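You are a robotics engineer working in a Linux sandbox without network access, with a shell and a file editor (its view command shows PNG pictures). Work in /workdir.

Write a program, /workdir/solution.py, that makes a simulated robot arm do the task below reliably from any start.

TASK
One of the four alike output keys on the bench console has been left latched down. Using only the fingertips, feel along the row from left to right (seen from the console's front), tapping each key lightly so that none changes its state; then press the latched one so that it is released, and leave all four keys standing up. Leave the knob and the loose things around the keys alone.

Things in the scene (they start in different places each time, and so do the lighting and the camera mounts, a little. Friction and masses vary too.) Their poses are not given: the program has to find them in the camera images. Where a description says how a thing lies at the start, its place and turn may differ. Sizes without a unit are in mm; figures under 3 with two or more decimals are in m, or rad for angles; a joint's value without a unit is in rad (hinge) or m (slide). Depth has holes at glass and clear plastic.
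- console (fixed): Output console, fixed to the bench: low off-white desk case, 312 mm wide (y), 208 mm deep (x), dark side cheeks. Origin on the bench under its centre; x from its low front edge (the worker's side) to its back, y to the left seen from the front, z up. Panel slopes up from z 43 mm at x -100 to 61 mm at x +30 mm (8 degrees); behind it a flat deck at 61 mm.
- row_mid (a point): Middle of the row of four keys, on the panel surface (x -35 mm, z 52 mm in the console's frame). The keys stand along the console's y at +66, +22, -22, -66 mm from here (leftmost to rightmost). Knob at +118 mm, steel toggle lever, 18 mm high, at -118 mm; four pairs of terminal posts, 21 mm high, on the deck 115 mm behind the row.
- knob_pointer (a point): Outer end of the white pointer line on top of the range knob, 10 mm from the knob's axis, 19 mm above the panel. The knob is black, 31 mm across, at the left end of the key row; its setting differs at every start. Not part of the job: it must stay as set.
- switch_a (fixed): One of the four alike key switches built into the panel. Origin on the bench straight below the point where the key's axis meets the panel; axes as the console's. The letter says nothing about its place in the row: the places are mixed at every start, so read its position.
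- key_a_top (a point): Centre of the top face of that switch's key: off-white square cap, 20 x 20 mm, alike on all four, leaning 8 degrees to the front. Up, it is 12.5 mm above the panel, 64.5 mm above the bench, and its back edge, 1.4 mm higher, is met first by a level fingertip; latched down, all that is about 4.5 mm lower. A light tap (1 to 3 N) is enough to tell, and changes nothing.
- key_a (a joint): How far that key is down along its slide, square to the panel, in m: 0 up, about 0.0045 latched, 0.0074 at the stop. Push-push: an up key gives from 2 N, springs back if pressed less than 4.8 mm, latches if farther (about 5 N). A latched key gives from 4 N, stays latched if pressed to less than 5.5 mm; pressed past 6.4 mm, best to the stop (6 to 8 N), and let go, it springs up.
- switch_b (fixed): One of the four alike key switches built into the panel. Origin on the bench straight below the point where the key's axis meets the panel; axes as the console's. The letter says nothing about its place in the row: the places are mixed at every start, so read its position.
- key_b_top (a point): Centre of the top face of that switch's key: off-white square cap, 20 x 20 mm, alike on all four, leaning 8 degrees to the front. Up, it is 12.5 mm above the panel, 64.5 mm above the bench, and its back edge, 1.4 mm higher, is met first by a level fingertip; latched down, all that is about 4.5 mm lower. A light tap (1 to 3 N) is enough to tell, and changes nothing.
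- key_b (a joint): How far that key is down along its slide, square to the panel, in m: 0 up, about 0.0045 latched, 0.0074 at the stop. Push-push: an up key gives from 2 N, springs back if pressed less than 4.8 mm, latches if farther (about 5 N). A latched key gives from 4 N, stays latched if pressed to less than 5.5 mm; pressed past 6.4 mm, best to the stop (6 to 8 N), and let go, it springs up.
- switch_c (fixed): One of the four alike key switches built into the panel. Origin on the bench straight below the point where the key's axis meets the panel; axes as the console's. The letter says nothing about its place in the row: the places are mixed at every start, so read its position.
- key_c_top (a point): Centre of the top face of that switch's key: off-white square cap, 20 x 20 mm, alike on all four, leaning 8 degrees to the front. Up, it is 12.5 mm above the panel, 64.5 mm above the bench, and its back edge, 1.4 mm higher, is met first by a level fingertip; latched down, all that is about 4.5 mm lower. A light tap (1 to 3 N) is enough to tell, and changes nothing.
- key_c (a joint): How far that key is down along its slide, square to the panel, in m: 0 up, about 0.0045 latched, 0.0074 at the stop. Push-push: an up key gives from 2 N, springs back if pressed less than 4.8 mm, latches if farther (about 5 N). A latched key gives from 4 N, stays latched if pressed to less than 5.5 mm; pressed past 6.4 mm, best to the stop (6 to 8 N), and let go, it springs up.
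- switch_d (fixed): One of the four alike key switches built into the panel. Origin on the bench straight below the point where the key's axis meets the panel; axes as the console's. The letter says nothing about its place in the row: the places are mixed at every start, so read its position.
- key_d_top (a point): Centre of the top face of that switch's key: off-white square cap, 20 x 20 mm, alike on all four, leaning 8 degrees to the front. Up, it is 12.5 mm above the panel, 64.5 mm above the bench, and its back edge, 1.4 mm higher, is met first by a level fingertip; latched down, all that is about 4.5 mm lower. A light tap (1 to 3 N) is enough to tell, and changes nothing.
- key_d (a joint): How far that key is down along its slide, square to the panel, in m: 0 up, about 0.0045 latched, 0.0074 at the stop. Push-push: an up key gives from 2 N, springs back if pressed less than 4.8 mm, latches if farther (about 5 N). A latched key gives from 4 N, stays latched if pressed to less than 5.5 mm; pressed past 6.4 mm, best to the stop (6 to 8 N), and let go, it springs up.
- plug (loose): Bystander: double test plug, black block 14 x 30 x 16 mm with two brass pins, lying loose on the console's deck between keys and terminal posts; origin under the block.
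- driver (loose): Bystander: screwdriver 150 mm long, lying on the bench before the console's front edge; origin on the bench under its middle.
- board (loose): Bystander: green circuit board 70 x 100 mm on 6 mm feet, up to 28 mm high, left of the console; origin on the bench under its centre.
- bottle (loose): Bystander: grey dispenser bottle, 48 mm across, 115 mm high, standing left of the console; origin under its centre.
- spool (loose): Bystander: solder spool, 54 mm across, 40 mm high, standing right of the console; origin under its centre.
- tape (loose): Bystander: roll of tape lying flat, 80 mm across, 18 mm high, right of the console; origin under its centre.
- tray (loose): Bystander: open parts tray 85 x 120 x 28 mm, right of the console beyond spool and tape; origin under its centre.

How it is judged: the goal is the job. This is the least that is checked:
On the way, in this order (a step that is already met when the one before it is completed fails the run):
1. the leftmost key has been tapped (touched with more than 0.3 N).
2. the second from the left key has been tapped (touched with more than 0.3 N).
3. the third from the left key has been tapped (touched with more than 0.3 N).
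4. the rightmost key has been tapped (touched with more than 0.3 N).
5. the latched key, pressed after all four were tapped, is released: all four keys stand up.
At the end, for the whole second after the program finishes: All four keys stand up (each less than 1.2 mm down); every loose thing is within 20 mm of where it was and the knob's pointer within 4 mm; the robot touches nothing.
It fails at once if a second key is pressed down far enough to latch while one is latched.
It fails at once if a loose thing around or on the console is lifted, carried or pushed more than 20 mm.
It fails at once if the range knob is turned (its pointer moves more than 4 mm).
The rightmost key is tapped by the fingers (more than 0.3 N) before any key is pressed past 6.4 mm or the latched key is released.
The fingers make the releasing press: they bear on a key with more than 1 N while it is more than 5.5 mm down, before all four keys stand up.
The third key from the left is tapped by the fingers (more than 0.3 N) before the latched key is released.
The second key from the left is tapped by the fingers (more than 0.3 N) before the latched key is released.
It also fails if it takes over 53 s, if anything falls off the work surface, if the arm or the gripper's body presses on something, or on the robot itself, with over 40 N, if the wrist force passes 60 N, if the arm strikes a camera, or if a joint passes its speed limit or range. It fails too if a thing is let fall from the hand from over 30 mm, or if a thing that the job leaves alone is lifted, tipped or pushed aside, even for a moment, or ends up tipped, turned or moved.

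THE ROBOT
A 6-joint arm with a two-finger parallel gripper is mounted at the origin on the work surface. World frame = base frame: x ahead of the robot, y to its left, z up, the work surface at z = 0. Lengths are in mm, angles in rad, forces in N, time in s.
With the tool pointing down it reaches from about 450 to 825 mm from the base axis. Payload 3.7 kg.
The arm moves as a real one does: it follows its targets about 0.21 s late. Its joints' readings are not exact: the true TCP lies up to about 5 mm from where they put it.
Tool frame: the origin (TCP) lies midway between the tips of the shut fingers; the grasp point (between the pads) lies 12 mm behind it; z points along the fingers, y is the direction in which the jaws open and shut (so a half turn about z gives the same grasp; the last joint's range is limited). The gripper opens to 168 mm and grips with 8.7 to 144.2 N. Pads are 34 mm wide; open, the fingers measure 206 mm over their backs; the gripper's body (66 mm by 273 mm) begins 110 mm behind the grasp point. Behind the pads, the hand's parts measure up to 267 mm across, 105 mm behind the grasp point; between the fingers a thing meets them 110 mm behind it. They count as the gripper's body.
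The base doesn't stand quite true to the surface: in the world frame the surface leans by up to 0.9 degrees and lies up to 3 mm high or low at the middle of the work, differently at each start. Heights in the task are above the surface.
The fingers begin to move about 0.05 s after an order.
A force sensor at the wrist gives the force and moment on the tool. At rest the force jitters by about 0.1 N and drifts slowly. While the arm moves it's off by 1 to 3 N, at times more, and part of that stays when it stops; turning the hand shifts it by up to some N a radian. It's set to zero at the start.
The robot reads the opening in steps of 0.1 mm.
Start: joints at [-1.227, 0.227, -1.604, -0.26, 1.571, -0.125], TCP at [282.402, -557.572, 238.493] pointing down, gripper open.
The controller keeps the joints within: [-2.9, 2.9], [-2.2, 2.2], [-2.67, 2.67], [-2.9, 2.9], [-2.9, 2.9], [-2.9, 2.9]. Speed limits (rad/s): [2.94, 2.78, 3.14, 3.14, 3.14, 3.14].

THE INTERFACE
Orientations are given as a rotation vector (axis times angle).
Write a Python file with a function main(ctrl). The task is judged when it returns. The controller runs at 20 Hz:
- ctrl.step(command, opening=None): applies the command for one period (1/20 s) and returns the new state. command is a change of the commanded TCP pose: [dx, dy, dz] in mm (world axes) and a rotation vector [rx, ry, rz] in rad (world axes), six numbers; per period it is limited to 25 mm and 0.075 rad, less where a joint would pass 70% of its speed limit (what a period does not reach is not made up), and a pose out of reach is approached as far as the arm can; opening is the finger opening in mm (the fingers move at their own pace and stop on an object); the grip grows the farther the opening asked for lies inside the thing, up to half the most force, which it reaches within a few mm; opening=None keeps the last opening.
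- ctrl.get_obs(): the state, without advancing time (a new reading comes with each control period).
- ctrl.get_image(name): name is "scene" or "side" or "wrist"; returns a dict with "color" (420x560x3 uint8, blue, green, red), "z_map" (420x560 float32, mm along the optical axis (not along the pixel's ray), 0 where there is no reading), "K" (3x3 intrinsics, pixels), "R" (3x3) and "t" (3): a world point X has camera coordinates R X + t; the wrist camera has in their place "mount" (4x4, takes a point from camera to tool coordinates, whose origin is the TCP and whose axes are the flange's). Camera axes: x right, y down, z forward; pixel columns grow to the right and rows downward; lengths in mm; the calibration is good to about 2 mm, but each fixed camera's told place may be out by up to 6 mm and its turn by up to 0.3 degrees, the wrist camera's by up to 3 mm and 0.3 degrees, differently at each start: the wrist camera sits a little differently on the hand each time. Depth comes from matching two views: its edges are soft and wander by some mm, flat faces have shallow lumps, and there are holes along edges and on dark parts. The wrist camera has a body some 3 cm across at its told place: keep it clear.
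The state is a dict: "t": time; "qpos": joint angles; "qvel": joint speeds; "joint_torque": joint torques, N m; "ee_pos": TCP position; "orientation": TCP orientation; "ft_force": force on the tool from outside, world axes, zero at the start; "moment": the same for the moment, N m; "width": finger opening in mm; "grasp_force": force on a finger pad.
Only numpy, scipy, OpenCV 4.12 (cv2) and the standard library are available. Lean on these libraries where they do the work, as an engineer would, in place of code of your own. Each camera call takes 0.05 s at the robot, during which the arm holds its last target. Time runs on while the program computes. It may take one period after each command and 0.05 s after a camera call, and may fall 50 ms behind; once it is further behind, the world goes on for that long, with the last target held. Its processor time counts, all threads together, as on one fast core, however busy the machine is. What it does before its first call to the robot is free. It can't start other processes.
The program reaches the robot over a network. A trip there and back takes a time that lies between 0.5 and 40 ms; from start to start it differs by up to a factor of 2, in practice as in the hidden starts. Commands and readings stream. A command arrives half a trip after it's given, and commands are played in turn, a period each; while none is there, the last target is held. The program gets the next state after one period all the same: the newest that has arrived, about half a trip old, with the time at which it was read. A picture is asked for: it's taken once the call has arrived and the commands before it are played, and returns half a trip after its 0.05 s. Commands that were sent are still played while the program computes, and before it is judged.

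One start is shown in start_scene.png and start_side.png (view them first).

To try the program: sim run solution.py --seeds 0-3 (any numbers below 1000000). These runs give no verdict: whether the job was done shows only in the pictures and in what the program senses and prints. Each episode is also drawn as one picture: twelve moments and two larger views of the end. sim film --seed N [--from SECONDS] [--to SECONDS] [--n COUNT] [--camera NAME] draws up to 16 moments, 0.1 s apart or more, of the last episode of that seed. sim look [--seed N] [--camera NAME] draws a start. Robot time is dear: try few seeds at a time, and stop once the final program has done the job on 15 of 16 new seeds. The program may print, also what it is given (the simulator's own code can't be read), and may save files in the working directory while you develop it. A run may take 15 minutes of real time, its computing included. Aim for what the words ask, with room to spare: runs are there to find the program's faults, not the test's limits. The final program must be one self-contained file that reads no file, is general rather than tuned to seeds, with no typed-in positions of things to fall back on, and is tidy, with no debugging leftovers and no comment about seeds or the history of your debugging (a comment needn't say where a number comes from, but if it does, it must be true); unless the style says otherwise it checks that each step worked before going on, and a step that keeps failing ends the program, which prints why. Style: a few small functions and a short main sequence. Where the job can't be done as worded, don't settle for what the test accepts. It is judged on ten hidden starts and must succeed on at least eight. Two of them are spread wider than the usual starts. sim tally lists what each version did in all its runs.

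View /workdir/start_scene.png

View /workdir/start_side.png

```bash
cd /workdir; ls -la; sim --help; sim run --help; sim look --help; sim film --help; nproc
```

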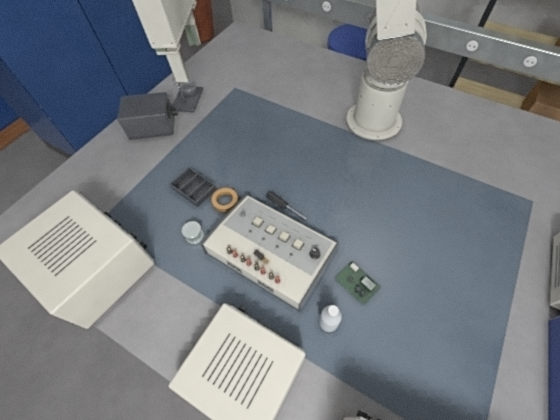

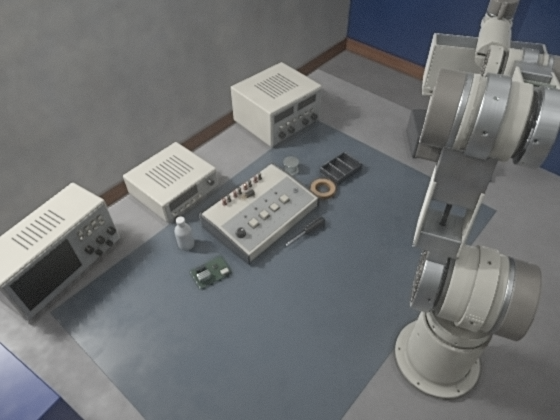

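```text
total 620
drwxr-xr-x  3 agent agent   4096 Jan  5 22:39 .
drwxr-xr-x 23 root  root    4096 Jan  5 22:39 ..
drwxr-xr-x  2 agent agent   4096 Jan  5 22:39 pics
-rw-r--r--  1 agent agent 318908 Jan  1  1970 start_scene.png
-rw-r--r--  1 agent agent 302970 Jan  1  1970 start_side.png
usage: sim [-h] {run,look,film,tally} ...

positional arguments:
  {run,look,film,tally}

options:
  -h, --help            show this help message and exit
usage: sim run [-h] [--seeds SEEDS] [--film] program

positional arguments:
  program

options:
  -h, --help     show this help message and exit
  --seeds SEEDS
  --film
usage: sim look [-h] [--seed SEED] [--camera CAMERA]

options:
  -h, --help       show this help message and exit
  --seed SEED
  --camera CAMERA
usage: sim film [-h] [--seed SEED] [--from START] [--to STOP] [--n N]
                [--camera CAMERA]

options:
  -h, --help       show this help message and exit
  --seed SEED
  --from START
  --to STOP
  --n N
  --camera CAMERA
4
```

```bash
cd /workdir; mkdir -p d; cat > cap.py <<'E'
import pickle, numpy as np, time
def main(ctrl):
    o=ctrl.get_obs(); print(o)
    im={n:ctrl.get_image(n) for n in ("scene","side","wrist")}
    for n in im: print(n,{k:v for k,v in im[n].items() if k not in("color","z_map")})
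    pickle.dump((o,im),open("d/cap_%d.pkl"%int(im['scene']['color'].sum()%100000),"wb"))
E
sim run cap.py --seeds 0-3; ls d pics
```

```text
seed 0: ran (1.54 s)
  peaks (forces smoothed over 0.04 s; joint_speed as a share of its limit): {'wrist_N': 0.02, 'joint_speed': 0.0}
  printed:
    {'t': 0.0, 'qpos': array([-1.22709979,  0.22662173, -1.60495297, -0.25952581,  1.57080229,
           -0.12510656]), 'qvel': array([ 1.77717134e-03, -9.49583678e-04, -3.32997843e-03, -1.11730553e-03,
           -2.81538501e-03, -7.68502592e-05]), 'joint_torque': array([-1.90510339e-01, -4.96893945e+01,  3.36404462e+01, -8.79876912e+00,
           -1.92357399e-02,  4.43939651e-03]), 'ee_pos': array([ 282.2513893 , -557.14850383,  237.96014979]), 'orientation': array([-2.67597485e+00,  1.64432578e+00,  1.52845996e-03]), 'ft_force': array([0., 0., 0.]), 'moment': array([-4.58963862e-05, -6.45776816e-04,  3.90637112e-04]), 'grasp_force': 0.0, 'width': 168.046}
    scene {'K': array([[324.58390885,   0.        , 286.06627092],
           [  0.        , 324.58390885, 206.21103126],
           [  0.        ,   0.        ,   1.        ]]), 'R': array([[-0.55300638,  0.83305297,  0.01437694],
           [ 0.72417292,  0.48911838, -0.48614482],
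           [-0.41201641, -0.25842979, -0.87375999]]), 't': array([ 339.1707258 , -330.72095858, 1193.82549447])}
    side {'K': array([[453.45473596,   0.        , 277.77676993],
           [  0.        , 453.45473596, 207.84798147],
           [  0.        ,   0.        ,   1.        ]]), 'R': array([[-0.72369193, -0.69009393,  0.0063525 ],
           [-0.52326389,  0.5426915 , -0.65702423],
           [ 0.44996099, -0.47880717, -0.75384269]]), 't': array([ 352.41766054,  369.25091626, 1096.44883741])}
    wrist {'K': array([[319.34698943,   0.        , 281.9352211 ],
           [  0.        , 319.34698943, 207.95286609],
           [  0.        ,   0.        ,   1.        ]]), 'mount': array([[-3.16773762e-04, -9.64249073e-01, -2.64997407e-01,
             9.01636665e+01],
           [ 9.99999138e-01,  3.21378047e-05, -1.31232355e-03,
            -2.43611035e+01],
           [ 1.27392320e-03, -2.64997594e-01,  9.64248232e-01,
            -2.19532503e+02],
           [ 0.00000000e+00,  0.00000000e+00,  0.00000000e+00,
             1.00000000e+00]])}
seed 1: ran (1.52 s)
  peaks (forces smoothed over 0.04 s; joint_speed as a share of its limit): {'wrist_N': 0.04, 'joint_speed': 0.0}
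  printed:
    {'t': 0.0, 'qpos': array([-1.22710609,  0.22663132, -1.60423642, -0.25952585,  1.57079626,
           -0.12509823]), 'qvel': array([-0.00083893,  0.00076376, -0.00301372, -0.00023019,  0.00375495,
            0.00276636]), 'joint_torque': array([ 5.19026517e-01, -4.99574172e+01,  3.70015691e+01, -8.78878928e+00,
            4.30717069e-02,  1.03845649e-02]), 'ee_pos': array([ 282.34184502, -557.41843638,  238.34447281]), 'orientation': array([-2.67634402e+00,  1.64457959e+00,  6.68443981e-04]), 'ft_force': array([0., 0., 0.]), 'moment': array([0.00748492, 0.00498966, 0.0028204 ]), 'grasp_force': 0.0, 'width': 168.046}
    scene {'K': array([[324.58390885,   0.        , 286.06627092],
           [  0.        , 324.58390885, 206.21103126],
           [  0.        ,   0.        ,   1.        ]]), 'R': array([[-0.49862153,  0.86675232,  0.01081585],
           [ 0.74700477,  0.43599652, -0.50188735],
           [-0.43972769, -0.24217235, -0.86486537]]), 't': array([ 304.56463401, -355.83138688, 1169.25646038])}
    side {'K': array([[453.45473596,   0.        , 277.77676993],
           [  0.        , 453.45473596, 207.84798147],
           [  0.        ,   0.        ,   1.        ]]), 'R': array([[-0.74680614, -0.66502868, -0.00417634],
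           [-0.50236688,  0.56823485, -0.65171825],
           [ 0.43578447, -0.48460913, -0.75844966]]), 't': array([ 373.91568339,  351.11954263, 1119.9786327 ])}
    wrist {'K': array([[319.34698943,   0.        , 281.9352211 ],
           [  0.        , 319.34698943, 207.95286609],
           [  0.        ,   0.        ,   1.        ]]), 'mount': array([[-3.16773762e-04, -9.64249073e-01, -2.64997407e-01,
             9.01638084e+01],
           [ 9.99999138e-01,  3.21378047e-05, -1.31232355e-03,
            -2.43621808e+01],
           [ 1.27392320e-03, -2.64997594e-01,  9.64248232e-01,
            -2.19534275e+02],
           [ 0.00000000e+00,  0.00000000e+00,  0.00000000e+00,
             1.00000000e+00]])}
seed 2: ran (1.52 s)
  peaks (forces smoothed over 0.04 s; joint_speed as a share of its limit): {'wrist_N': 0.03, 'joint_speed': 0.0}
  printed:
    {'t': 0.0, 'qpos': array([-1.22709051,  0.22723015, -1.6042322 , -0.2595239 ,  1.57080422,
           -0.12509615]), 'qvel': array([-0.00114579, -0.00144827,  0.00231202,  0.00095732,  0.00209716,
           -0.00273263]), 'joint_torque': array([-3.60762137e-01, -4.46258195e+01,  3.70464113e+01, -8.80516992e+00,
           -3.11161373e-02, -8.00934333e-03]), 'ee_pos': array([ 282.33882053, -557.37393538,  237.97508606]), 'orientation': array([-2.67603158e+00,  1.64436273e+00,  1.39132393e-03]), 'ft_force': array([0., 0., 0.]), 'moment': array([-0.0001149,  0.0010874,  0.00082  ]), 'grasp_force': 0.0, 'width': 168.046}
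    scene {'K': array([[324.58390885,   0.        , 286.06627092],
           [  0.        , 324.58390885, 206.21103126],
           [  0.        ,   0.        ,   1.        ]]), 'R': array([[-0.55282996,  0.83328708, -0.00341749],
           [ 0.72349404,  0.47794676, -0.49811973],
           [-0.41344336, -0.27784805, -0.86710152]]), 't': array([ 360.04426988, -339.68373083, 1187.43607614])}
    side {'K': array([[453.45473596,   0.        , 277.77676993],
           [  0.        , 453.45473596, 207.84798147],
           [  0.        ,   0.        ,   1.        ]]), 'R': array([[-0.73097473, -0.68236372, -0.00746329],
           [-0.51015319,  0.55369456, -0.65815352],
           [ 0.45323247, -0.47728617, -0.75284676]]), 't': array([ 368.05967187,  373.84159307, 1130.07655621])}
    wrist {'K': array([[319.34698943,   0.        , 281.9352211 ],
           [  0.        , 319.34698943, 207.95286609],
           [  0.        ,   0.        ,   1.        ]]), 'mount': array([[-3.16773762e-04, -9.64249073e-01, -2.64997407e-01,
             9.01611624e+01],
           [ 9.99999138e-01,  3.21378047e-05, -1.31232355e-03,
            -2.43631592e+01],
           [ 1.27392320e-03, -2.64997594e-01,  9.64248232e-01,
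            -2.19536484e+02],
           [ 0.00000000e+00,  0.00000000e+00,  0.00000000e+00,
             1.00000000e+00]])}
seed 3: ran (1.53 s)
  peaks (forces smoothed over 0.04 s; joint_speed as a share of its limit): {'wrist_N': 0.03, 'joint_speed': 0.0}
  printed:
    {'t': 0.0, 'qpos': array([-1.22708953,  0.22723459, -1.60423521, -0.25952498,  1.57082014,
           -0.12510035]), 'qvel': array([-0.00166521,  0.00181685,  0.00028695,  0.00214136, -0.00056374,
           -0.0017046 ]), 'joint_torque': array([-6.78037343e-01, -4.50187862e+01,  3.69392792e+01, -8.75889212e+00,
           -6.00073409e-02, -1.68362454e-03]), 'ee_pos': array([ 282.34367195, -557.37086782,  237.97094524]), 'orientation': array([-2.67602186e+00,  1.64434722e+00,  1.38346435e-03]), 'ft_force': array([0., 0., 0.]), 'moment': array([-0.00589246,  0.00092292,  0.00449197]), 'grasp_force': 0.0, 'width': 168.046}
    scene {'K': array([[324.58390885,   0.        , 286.06627092],
           [  0.        , 324.58390885, 206.21103126],
           [  0.        ,   0.        ,   1.        ]]), 'R': array([[-0.53651451,  0.84383889, -0.00938683],
           [ 0.74081404,  0.46562559, -0.48413569],
           [-0.40416177, -0.26669972, -0.87494258]]), 't': array([ 350.45123766, -351.13181715, 1178.38542939])}
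    side {'K': array([[453.45473596,   0.        , 277.77676993],
           [  0.        , 453.45473596, 207.84798147],
           [  0.        ,   0.        ,   1.        ]]), 'R': array([[-0.73739146, -0.67545216, -0.00426771],
           [-0.48927915,  0.53848088, -0.68603517],
           [ 0.46568202, -0.50378838, -0.72755586]]), 't': array([ 346.91126575,  360.07503712, 1102.75220513])}
    wrist {'K': array([[319.34698943,   0.        , 281.9352211 ],
           [  0.        , 319.34698943, 207.95286609],
           [  0.        ,   0.        ,   1.        ]]), 'mount': array([[-3.16773762e-04, -9.64249073e-01, -2.64997407e-01,
             9.01630656e+01],
           [ 9.99999138e-01,  3.21378047e-05, -1.31232355e-03,
            -2.43616772e+01],
           [ 1.27392320e-03, -2.64997594e-01,  9.64248232e-01,
            -2.19533586e+02],
           [ 0.00000000e+00,  0.00000000e+00,  0.00000000e+00,
             1.00000000e+00]])}
4 run
d:
cap_44177.pkl
cap_51049.pkl
cap_6833.pkl
cap_68332.pkl

pics:
```

```bash
cd /workdir; cat > v.py <<'E'
import pickle,glob,numpy as np,cv2
def cloud(im):
    v,u=np.indices(im['z_map'].shape);z=im['z_map'];K=im['K']
    P=np.stack([(u-K[0,2])/K[0,0]*z,(v-K[1,2])/K[1,1]*z,z],-1)
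    return (P-im['t'])@im['R']
rows=[]
for f in sorted(glob.glob('d/cap*')):
    o,im=pickle.load(open(f,'rb'));r=[]
    for n in('scene','side'):
        i=im[n];P=cloud(i);print(n,-i['R'].T@i['t'])
        ok=i['z_map']>0;p=P[ok]
        a=((1100-p[:,0])/4).astype(int);b=((450-p[:,1])/4).astype(int);k=(a>=0)&(a<225)&(b>=0)&(b<225)
        H=np.zeros((225,225),np.uint8);H[a[k],b[k]]=np.clip(p[k,2]*2.2+30,0,255)
        C=np.zeros((225,225,3),np.uint8);C[a[k],b[k]]=i['color'][ok][k]
        r+=[C,cv2.applyColorMap(H,cv2.COLORMAP_TURBO)]
    rows.append(np.hstack(r))
cv2.imwrite('pics/v.png',cv2.resize(np.vstack(rows),None,fx=1.6,fy=1.6))
E
python3 v.py
```

View /workdir/pics/v.png

```text
scene [935.73997212 192.25729277 861.65491128]
side [ -52.42858612  583.52642679 1099.56656654]
scene [918.93843563 187.73459694 877.46243086]
side [ -45.10171166  567.79951686 1066.91801181]
scene [924.40389698 182.04663801 864.31377406]
side [ -81.54526041  595.98218597 1050.81848532]
scene [931.82467377 174.32072736 829.36802669]
side [ -32.43593748  591.89816763 1079.84002442]
```

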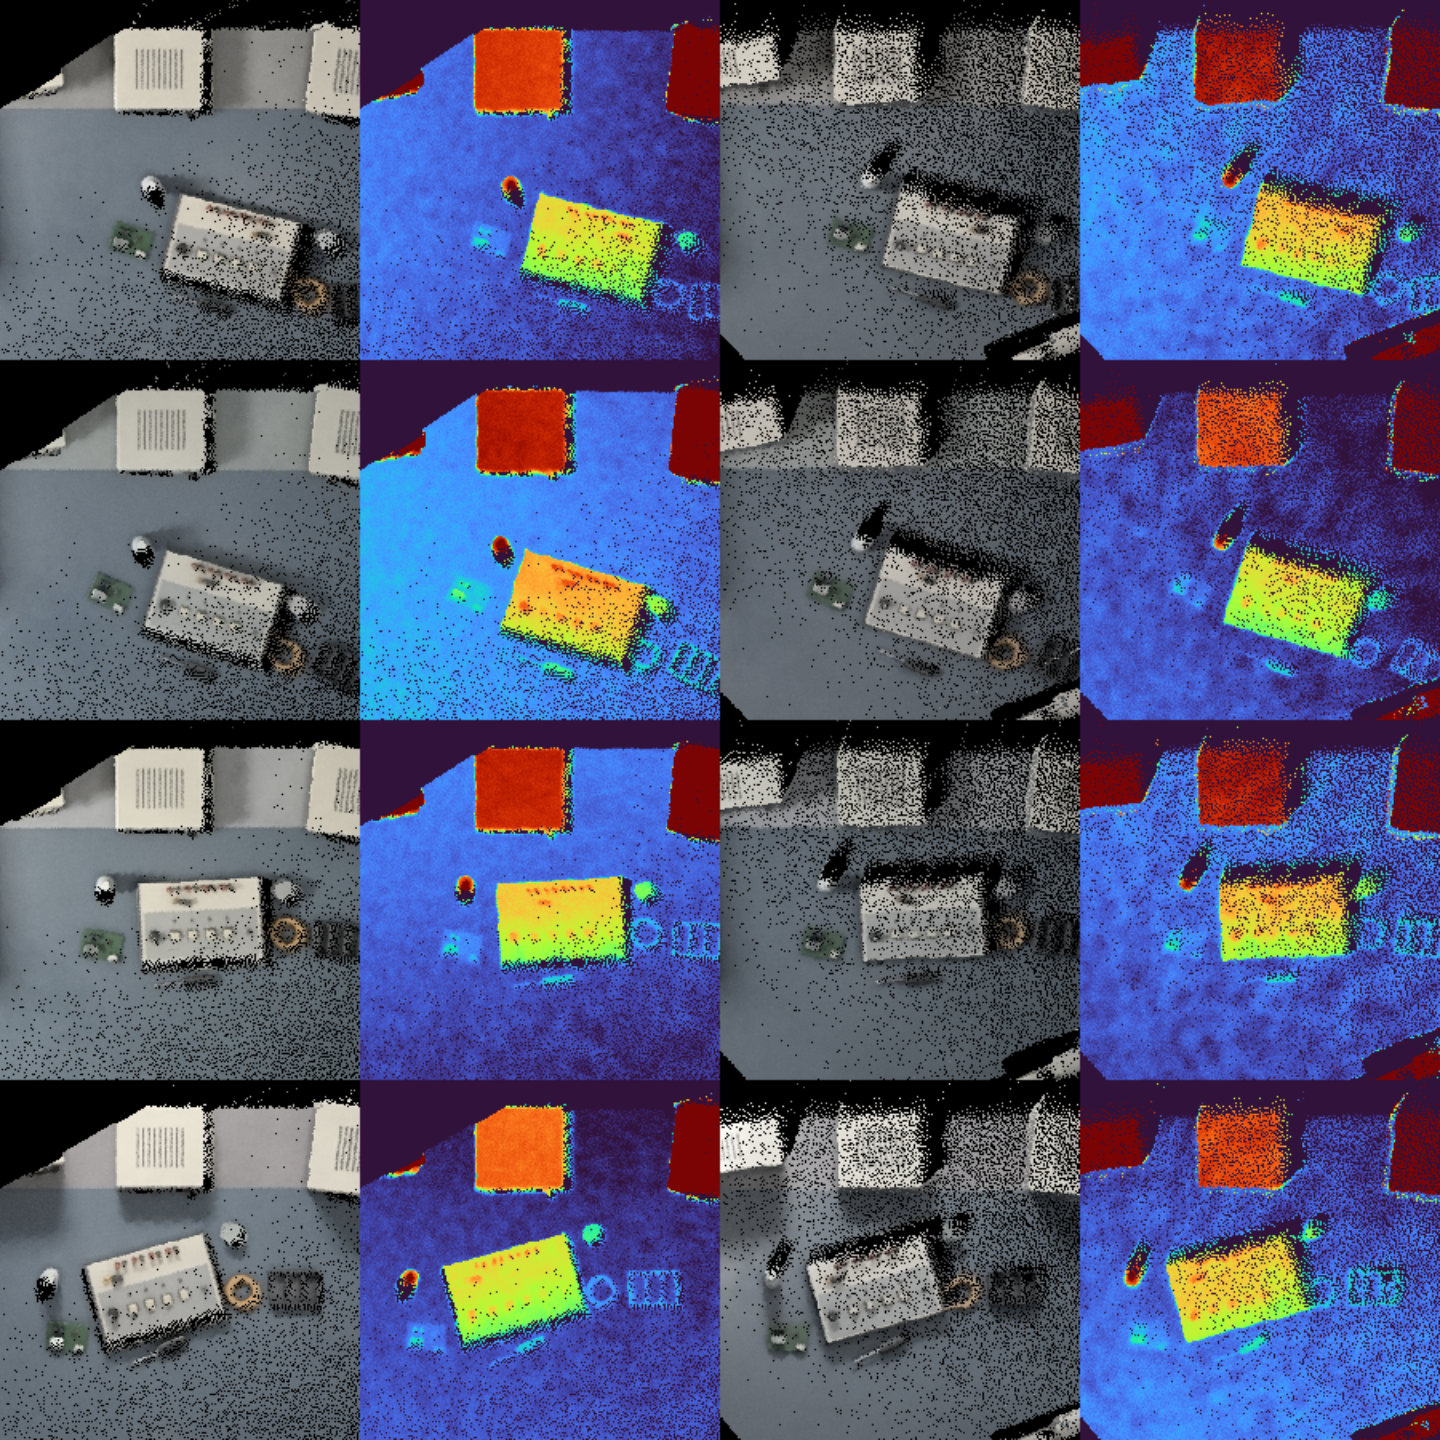

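```bash
cd /workdir; cat > base.py <<'E'
import cv2
import numpy as np
from scipy.spatial.transform import Rotation

DT = 0.05
UP = np.array([0.0, 0.0, 1.0])
CONSOLE_SIZE = np.array([208.0, 312.0])
ROW_MID = np.array([-35.0, 0.0, 52.0])

class StepFailed(Exception):
    pass

class Arm:
    def __init__(self, ctrl):
        self.ctrl = ctrl
        self.obs = ctrl.get_obs()
        self.pos = np.array(self.obs["ee_pos"])
        self.rot = Rotation.from_rotvec(self.obs["orientation"])
        self.log=[]

    def step(self, pos=None, rot=None):
        pos = self.pos if pos is None else pos
        rot = self.rot if rot is None else rot
        self.obs = self.ctrl.step(np.r_[pos - self.pos, (rot * self.rot.inv()).as_rotvec()], opening=0)
        self.pos, self.rot = pos, rot
        self.log.append((pos.copy(),self.obs))
        return self.obs

    def hold(self, s):
        return [self.step() for _ in range(round(s / DT))]

    def move(self, pos, rot=None, speed=250.0):
        p0, r0 = self.pos, self.rot
        turn = np.zeros(3) if rot is None else (rot * r0.inv()).as_rotvec()
        T = max(1.9*np.linalg.norm(pos - p0) / speed, 1.9*np.linalg.norm(turn) / 0.9, 0.4)
        for u in np.linspace(0, 1, int(np.ceil(T / DT)) + 1)[1:]:
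            s = u**3 * (10 - 15 * u + 6 * u * u)
            self.step(p0 + s * (pos - p0), Rotation.from_rotvec(s * turn) * r0)

def cloud(im):
    v,u=np.indices(im['z_map'].shape);z=im['z_map'];K=im['K']
    P=np.stack([(u-K[0,2])/K[0,0]*z,(v-K[1,2])/K[1,1]*z,z],-1)
    return (P-im['t'])@im['R']

def fit_plane(p, tolerances):
    A = np.c_[p[:, :2], np.ones(len(p))]
    c = np.linalg.lstsq(A, p[:, 2], rcond=None)[0]
    for tol in tolerances:
        k = abs(A @ c - p[:, 2]) < tol
        c = np.linalg.lstsq(A[k], p[k, 2], rcond=None)[0]
    return c

def find_console(im):
    p = cloud(im)[im["z_map"] > 0]
    p = p[(p[:, 0] > 150) & (p[:, 0] < 1000) & (abs(p[:, 1]) < 600)]
    bench = fit_plane(p[abs(p[:, 2]) < 30][::10], (12, 6, 4))
    h = p[:, 2] - p[:, :2] @ bench[:2] - bench[2]
    top = p[(h > 35) & (h < 80)]
    cells = ((top[:, :2] + [0, 600]) / 5).astype(int)
    g = np.zeros((201, 241), np.uint8)
    g[cells[:, 0], cells[:, 1]] = 1
    g = cv2.morphologyEx(g, cv2.MORPH_CLOSE, np.ones((3, 3)))
    g = cv2.morphologyEx(g, cv2.MORPH_OPEN, cv2.getStructuringElement(cv2.MORPH_ELLIPSE,(15, 15)))
    n, lab = cv2.connectedComponents(g)
    for i in range(1, n):
        q = top[lab[cells[:, 0], cells[:, 1]] == i]
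        c, size, ang = cv2.minAreaRect(q[:, :2].astype(np.float32))
        print(c,size,ang)
        if abs(np.sort(size) - CONSOLE_SIZE).max() < 35:
            yaw = (ang + 90 * (size[0] > size[1]) + 90) % 180 - 90
            R = Rotation.from_euler("z", yaw, degrees=True)
            return np.r_[c, bench @ [*c, 1]] + R.apply(ROW_MID), R
E
cat > t.py <<'E'
from base import *
import pickle,glob
for f in sorted(glob.glob('d/cap*')):
    o,im=pickle.load(open(f,'rb'))
    for n in('scene','side'):
        r=find_console(im[n]);print(n,r and (r[0].round(1),r[1].as_rotvec(degrees=True)[2]))
E
python3 t.py
cat base.py > e1.py; cat >> e1.py <<'E'
import pickle
def main(ctrl):
    arm=Arm(ctrl)
    row,R=find_console(ctrl.get_image("scene"))
    rot=R*Rotation.from_euler("x",np.pi)
    ims=[]
    for h in (110,45):
        arm.move(row+h*UP,rot,speed=350 if h>100 else 120)
        arm.hold(1.0)
        print(arm.obs['t'],arm.pos,arm.obs['ee_pos'],arm.obs['qpos'],arm.obs['ft_force'],arm.obs['width'],arm.obs['grasp_force'])
        ims.append((arm.obs,{n:ctrl.get_image(n) for n in ("wrist","scene","side")}))
    pickle.dump((row,R,ims,arm.log),open("d/e1_%d.pkl"%row[0],"wb"))
E
sim run e1.py --seeds 0-1; ls d pics
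```

```text
(482.7283630371094, -128.1106414794922) (324.55889892578125, 205.69802856445312) 76.0456314086914
scene (array([ 448.8, -119.7,   47. ]), np.float64(-13.954368591308596))
(496.2818908691406, -126.29818725585938) (327.6318054199219, 214.3158721923828) 73.5270004272461
side (array([ 462.7, -116.4,   53.6]), np.float64(-16.47299957275391))
(484.7911376953125, -91.87652587890625) (337.93121337890625, 205.17562866210938) 72.70596313476562
scene (array([451.4, -81.5,  59.1]), np.float64(-17.294036865234375))
(496.2657165527344, -91.38760375976562) (335.374755859375, 216.64906311035156) 74.3725357055664
side (array([462.6, -82. ,  46.5]), np.float64(-15.627464294433596))
(601.05859375, -54.568695068359375) (203.46836853027344, 323.4765930175781) 3.1513078212738037
scene (array([566.1, -56.5,  50.8]), np.float64(3.151307821273804))
(605.4534912109375, -56.284637451171875) (210.96380615234375, 325.5966796875) 2.1201586723327637
side (array([570.5, -57.6,  54.3]), np.float64(2.1201586723327637))
(582.2218627929688, 63.64435577392578) (206.4056396484375, 323.24700927734375) 15.15947151184082
scene (array([548.4,  54.5,  46.1]), np.float64(15.159471511840822))
(582.4518432617188, 57.74940490722656) (213.2501983642578, 330.9216613769531) 14.661887168884277
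side (array([548.6,  48.9,  53.5]), np.float64(14.661887168884277))
seed 0: ran (7.72 s)
  peaks (forces smoothed over 0.04 s; joint_speed as a share of its limit): {'wrist_N': 0.95, 'joint_speed': 0.22}
  printed:
    (484.7911376953125, -91.87652587890625) (337.93121337890625, 205.17562866210938) 72.70596313476562
    3.8667 [451.37342665 -81.47188322 169.11051019] [451.53019137 -81.87356573 169.64243203] [-0.35018531 -0.19482781 -2.26190704 -0.49752939  1.57080501 -0.04831606] [-1.02024062 -0.19683031 -0.15302667] 0.438 0.0
    6.1583 [451.37342665 -81.47188322 104.11051019] [451.54156241 -81.90368919 104.67648181] [-0.35013847 -0.03811802 -2.37641486 -0.76881758  1.57065958 -0.04832021] [-0.89619887 -0.10113061 -0.06250671] 0.438 0.0
seed 1: ran (8.54 s)
  peaks (forces smoothed over 0.04 s; joint_speed as a share of its limit): {'wrist_N': 0.92, 'joint_speed': 0.24}
  printed:
    (582.2218627929688, 63.64435577392578) (206.4056396484375, 323.24700927734375) 15.15947151184082
    4.7167 [548.4398028   54.49162816 156.11153037] [548.50145076  54.29924309 156.26840646] [-0.0433175   0.11655625 -2.0118845  -0.55819458  1.5707982  -0.30789391] [ 0.13926104  1.1537056  -0.13784698] 0.438 0.0
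    7.0 [548.4398028   54.49162816  91.11153037] [548.51853741  54.35837835  91.29321315] [-0.04328975  0.2526955  -2.09776229 -0.78025757  1.57094078 -0.30789572] [0.31215057 1.17347639 0.0482155 ] 0.438 0.0
seed 0 drawn, picture: /workdir/pics/film_6_0.png
seed 1 drawn, picture: /workdir/pics/film_6_1.png
2 run
d:
cap_44177.pkl
cap_51049.pkl
cap_6833.pkl
cap_68332.pkl
e1_451.pkl
e1_548.pkl

pics:
film_6_0.png
film_6_1.png
v.png
```

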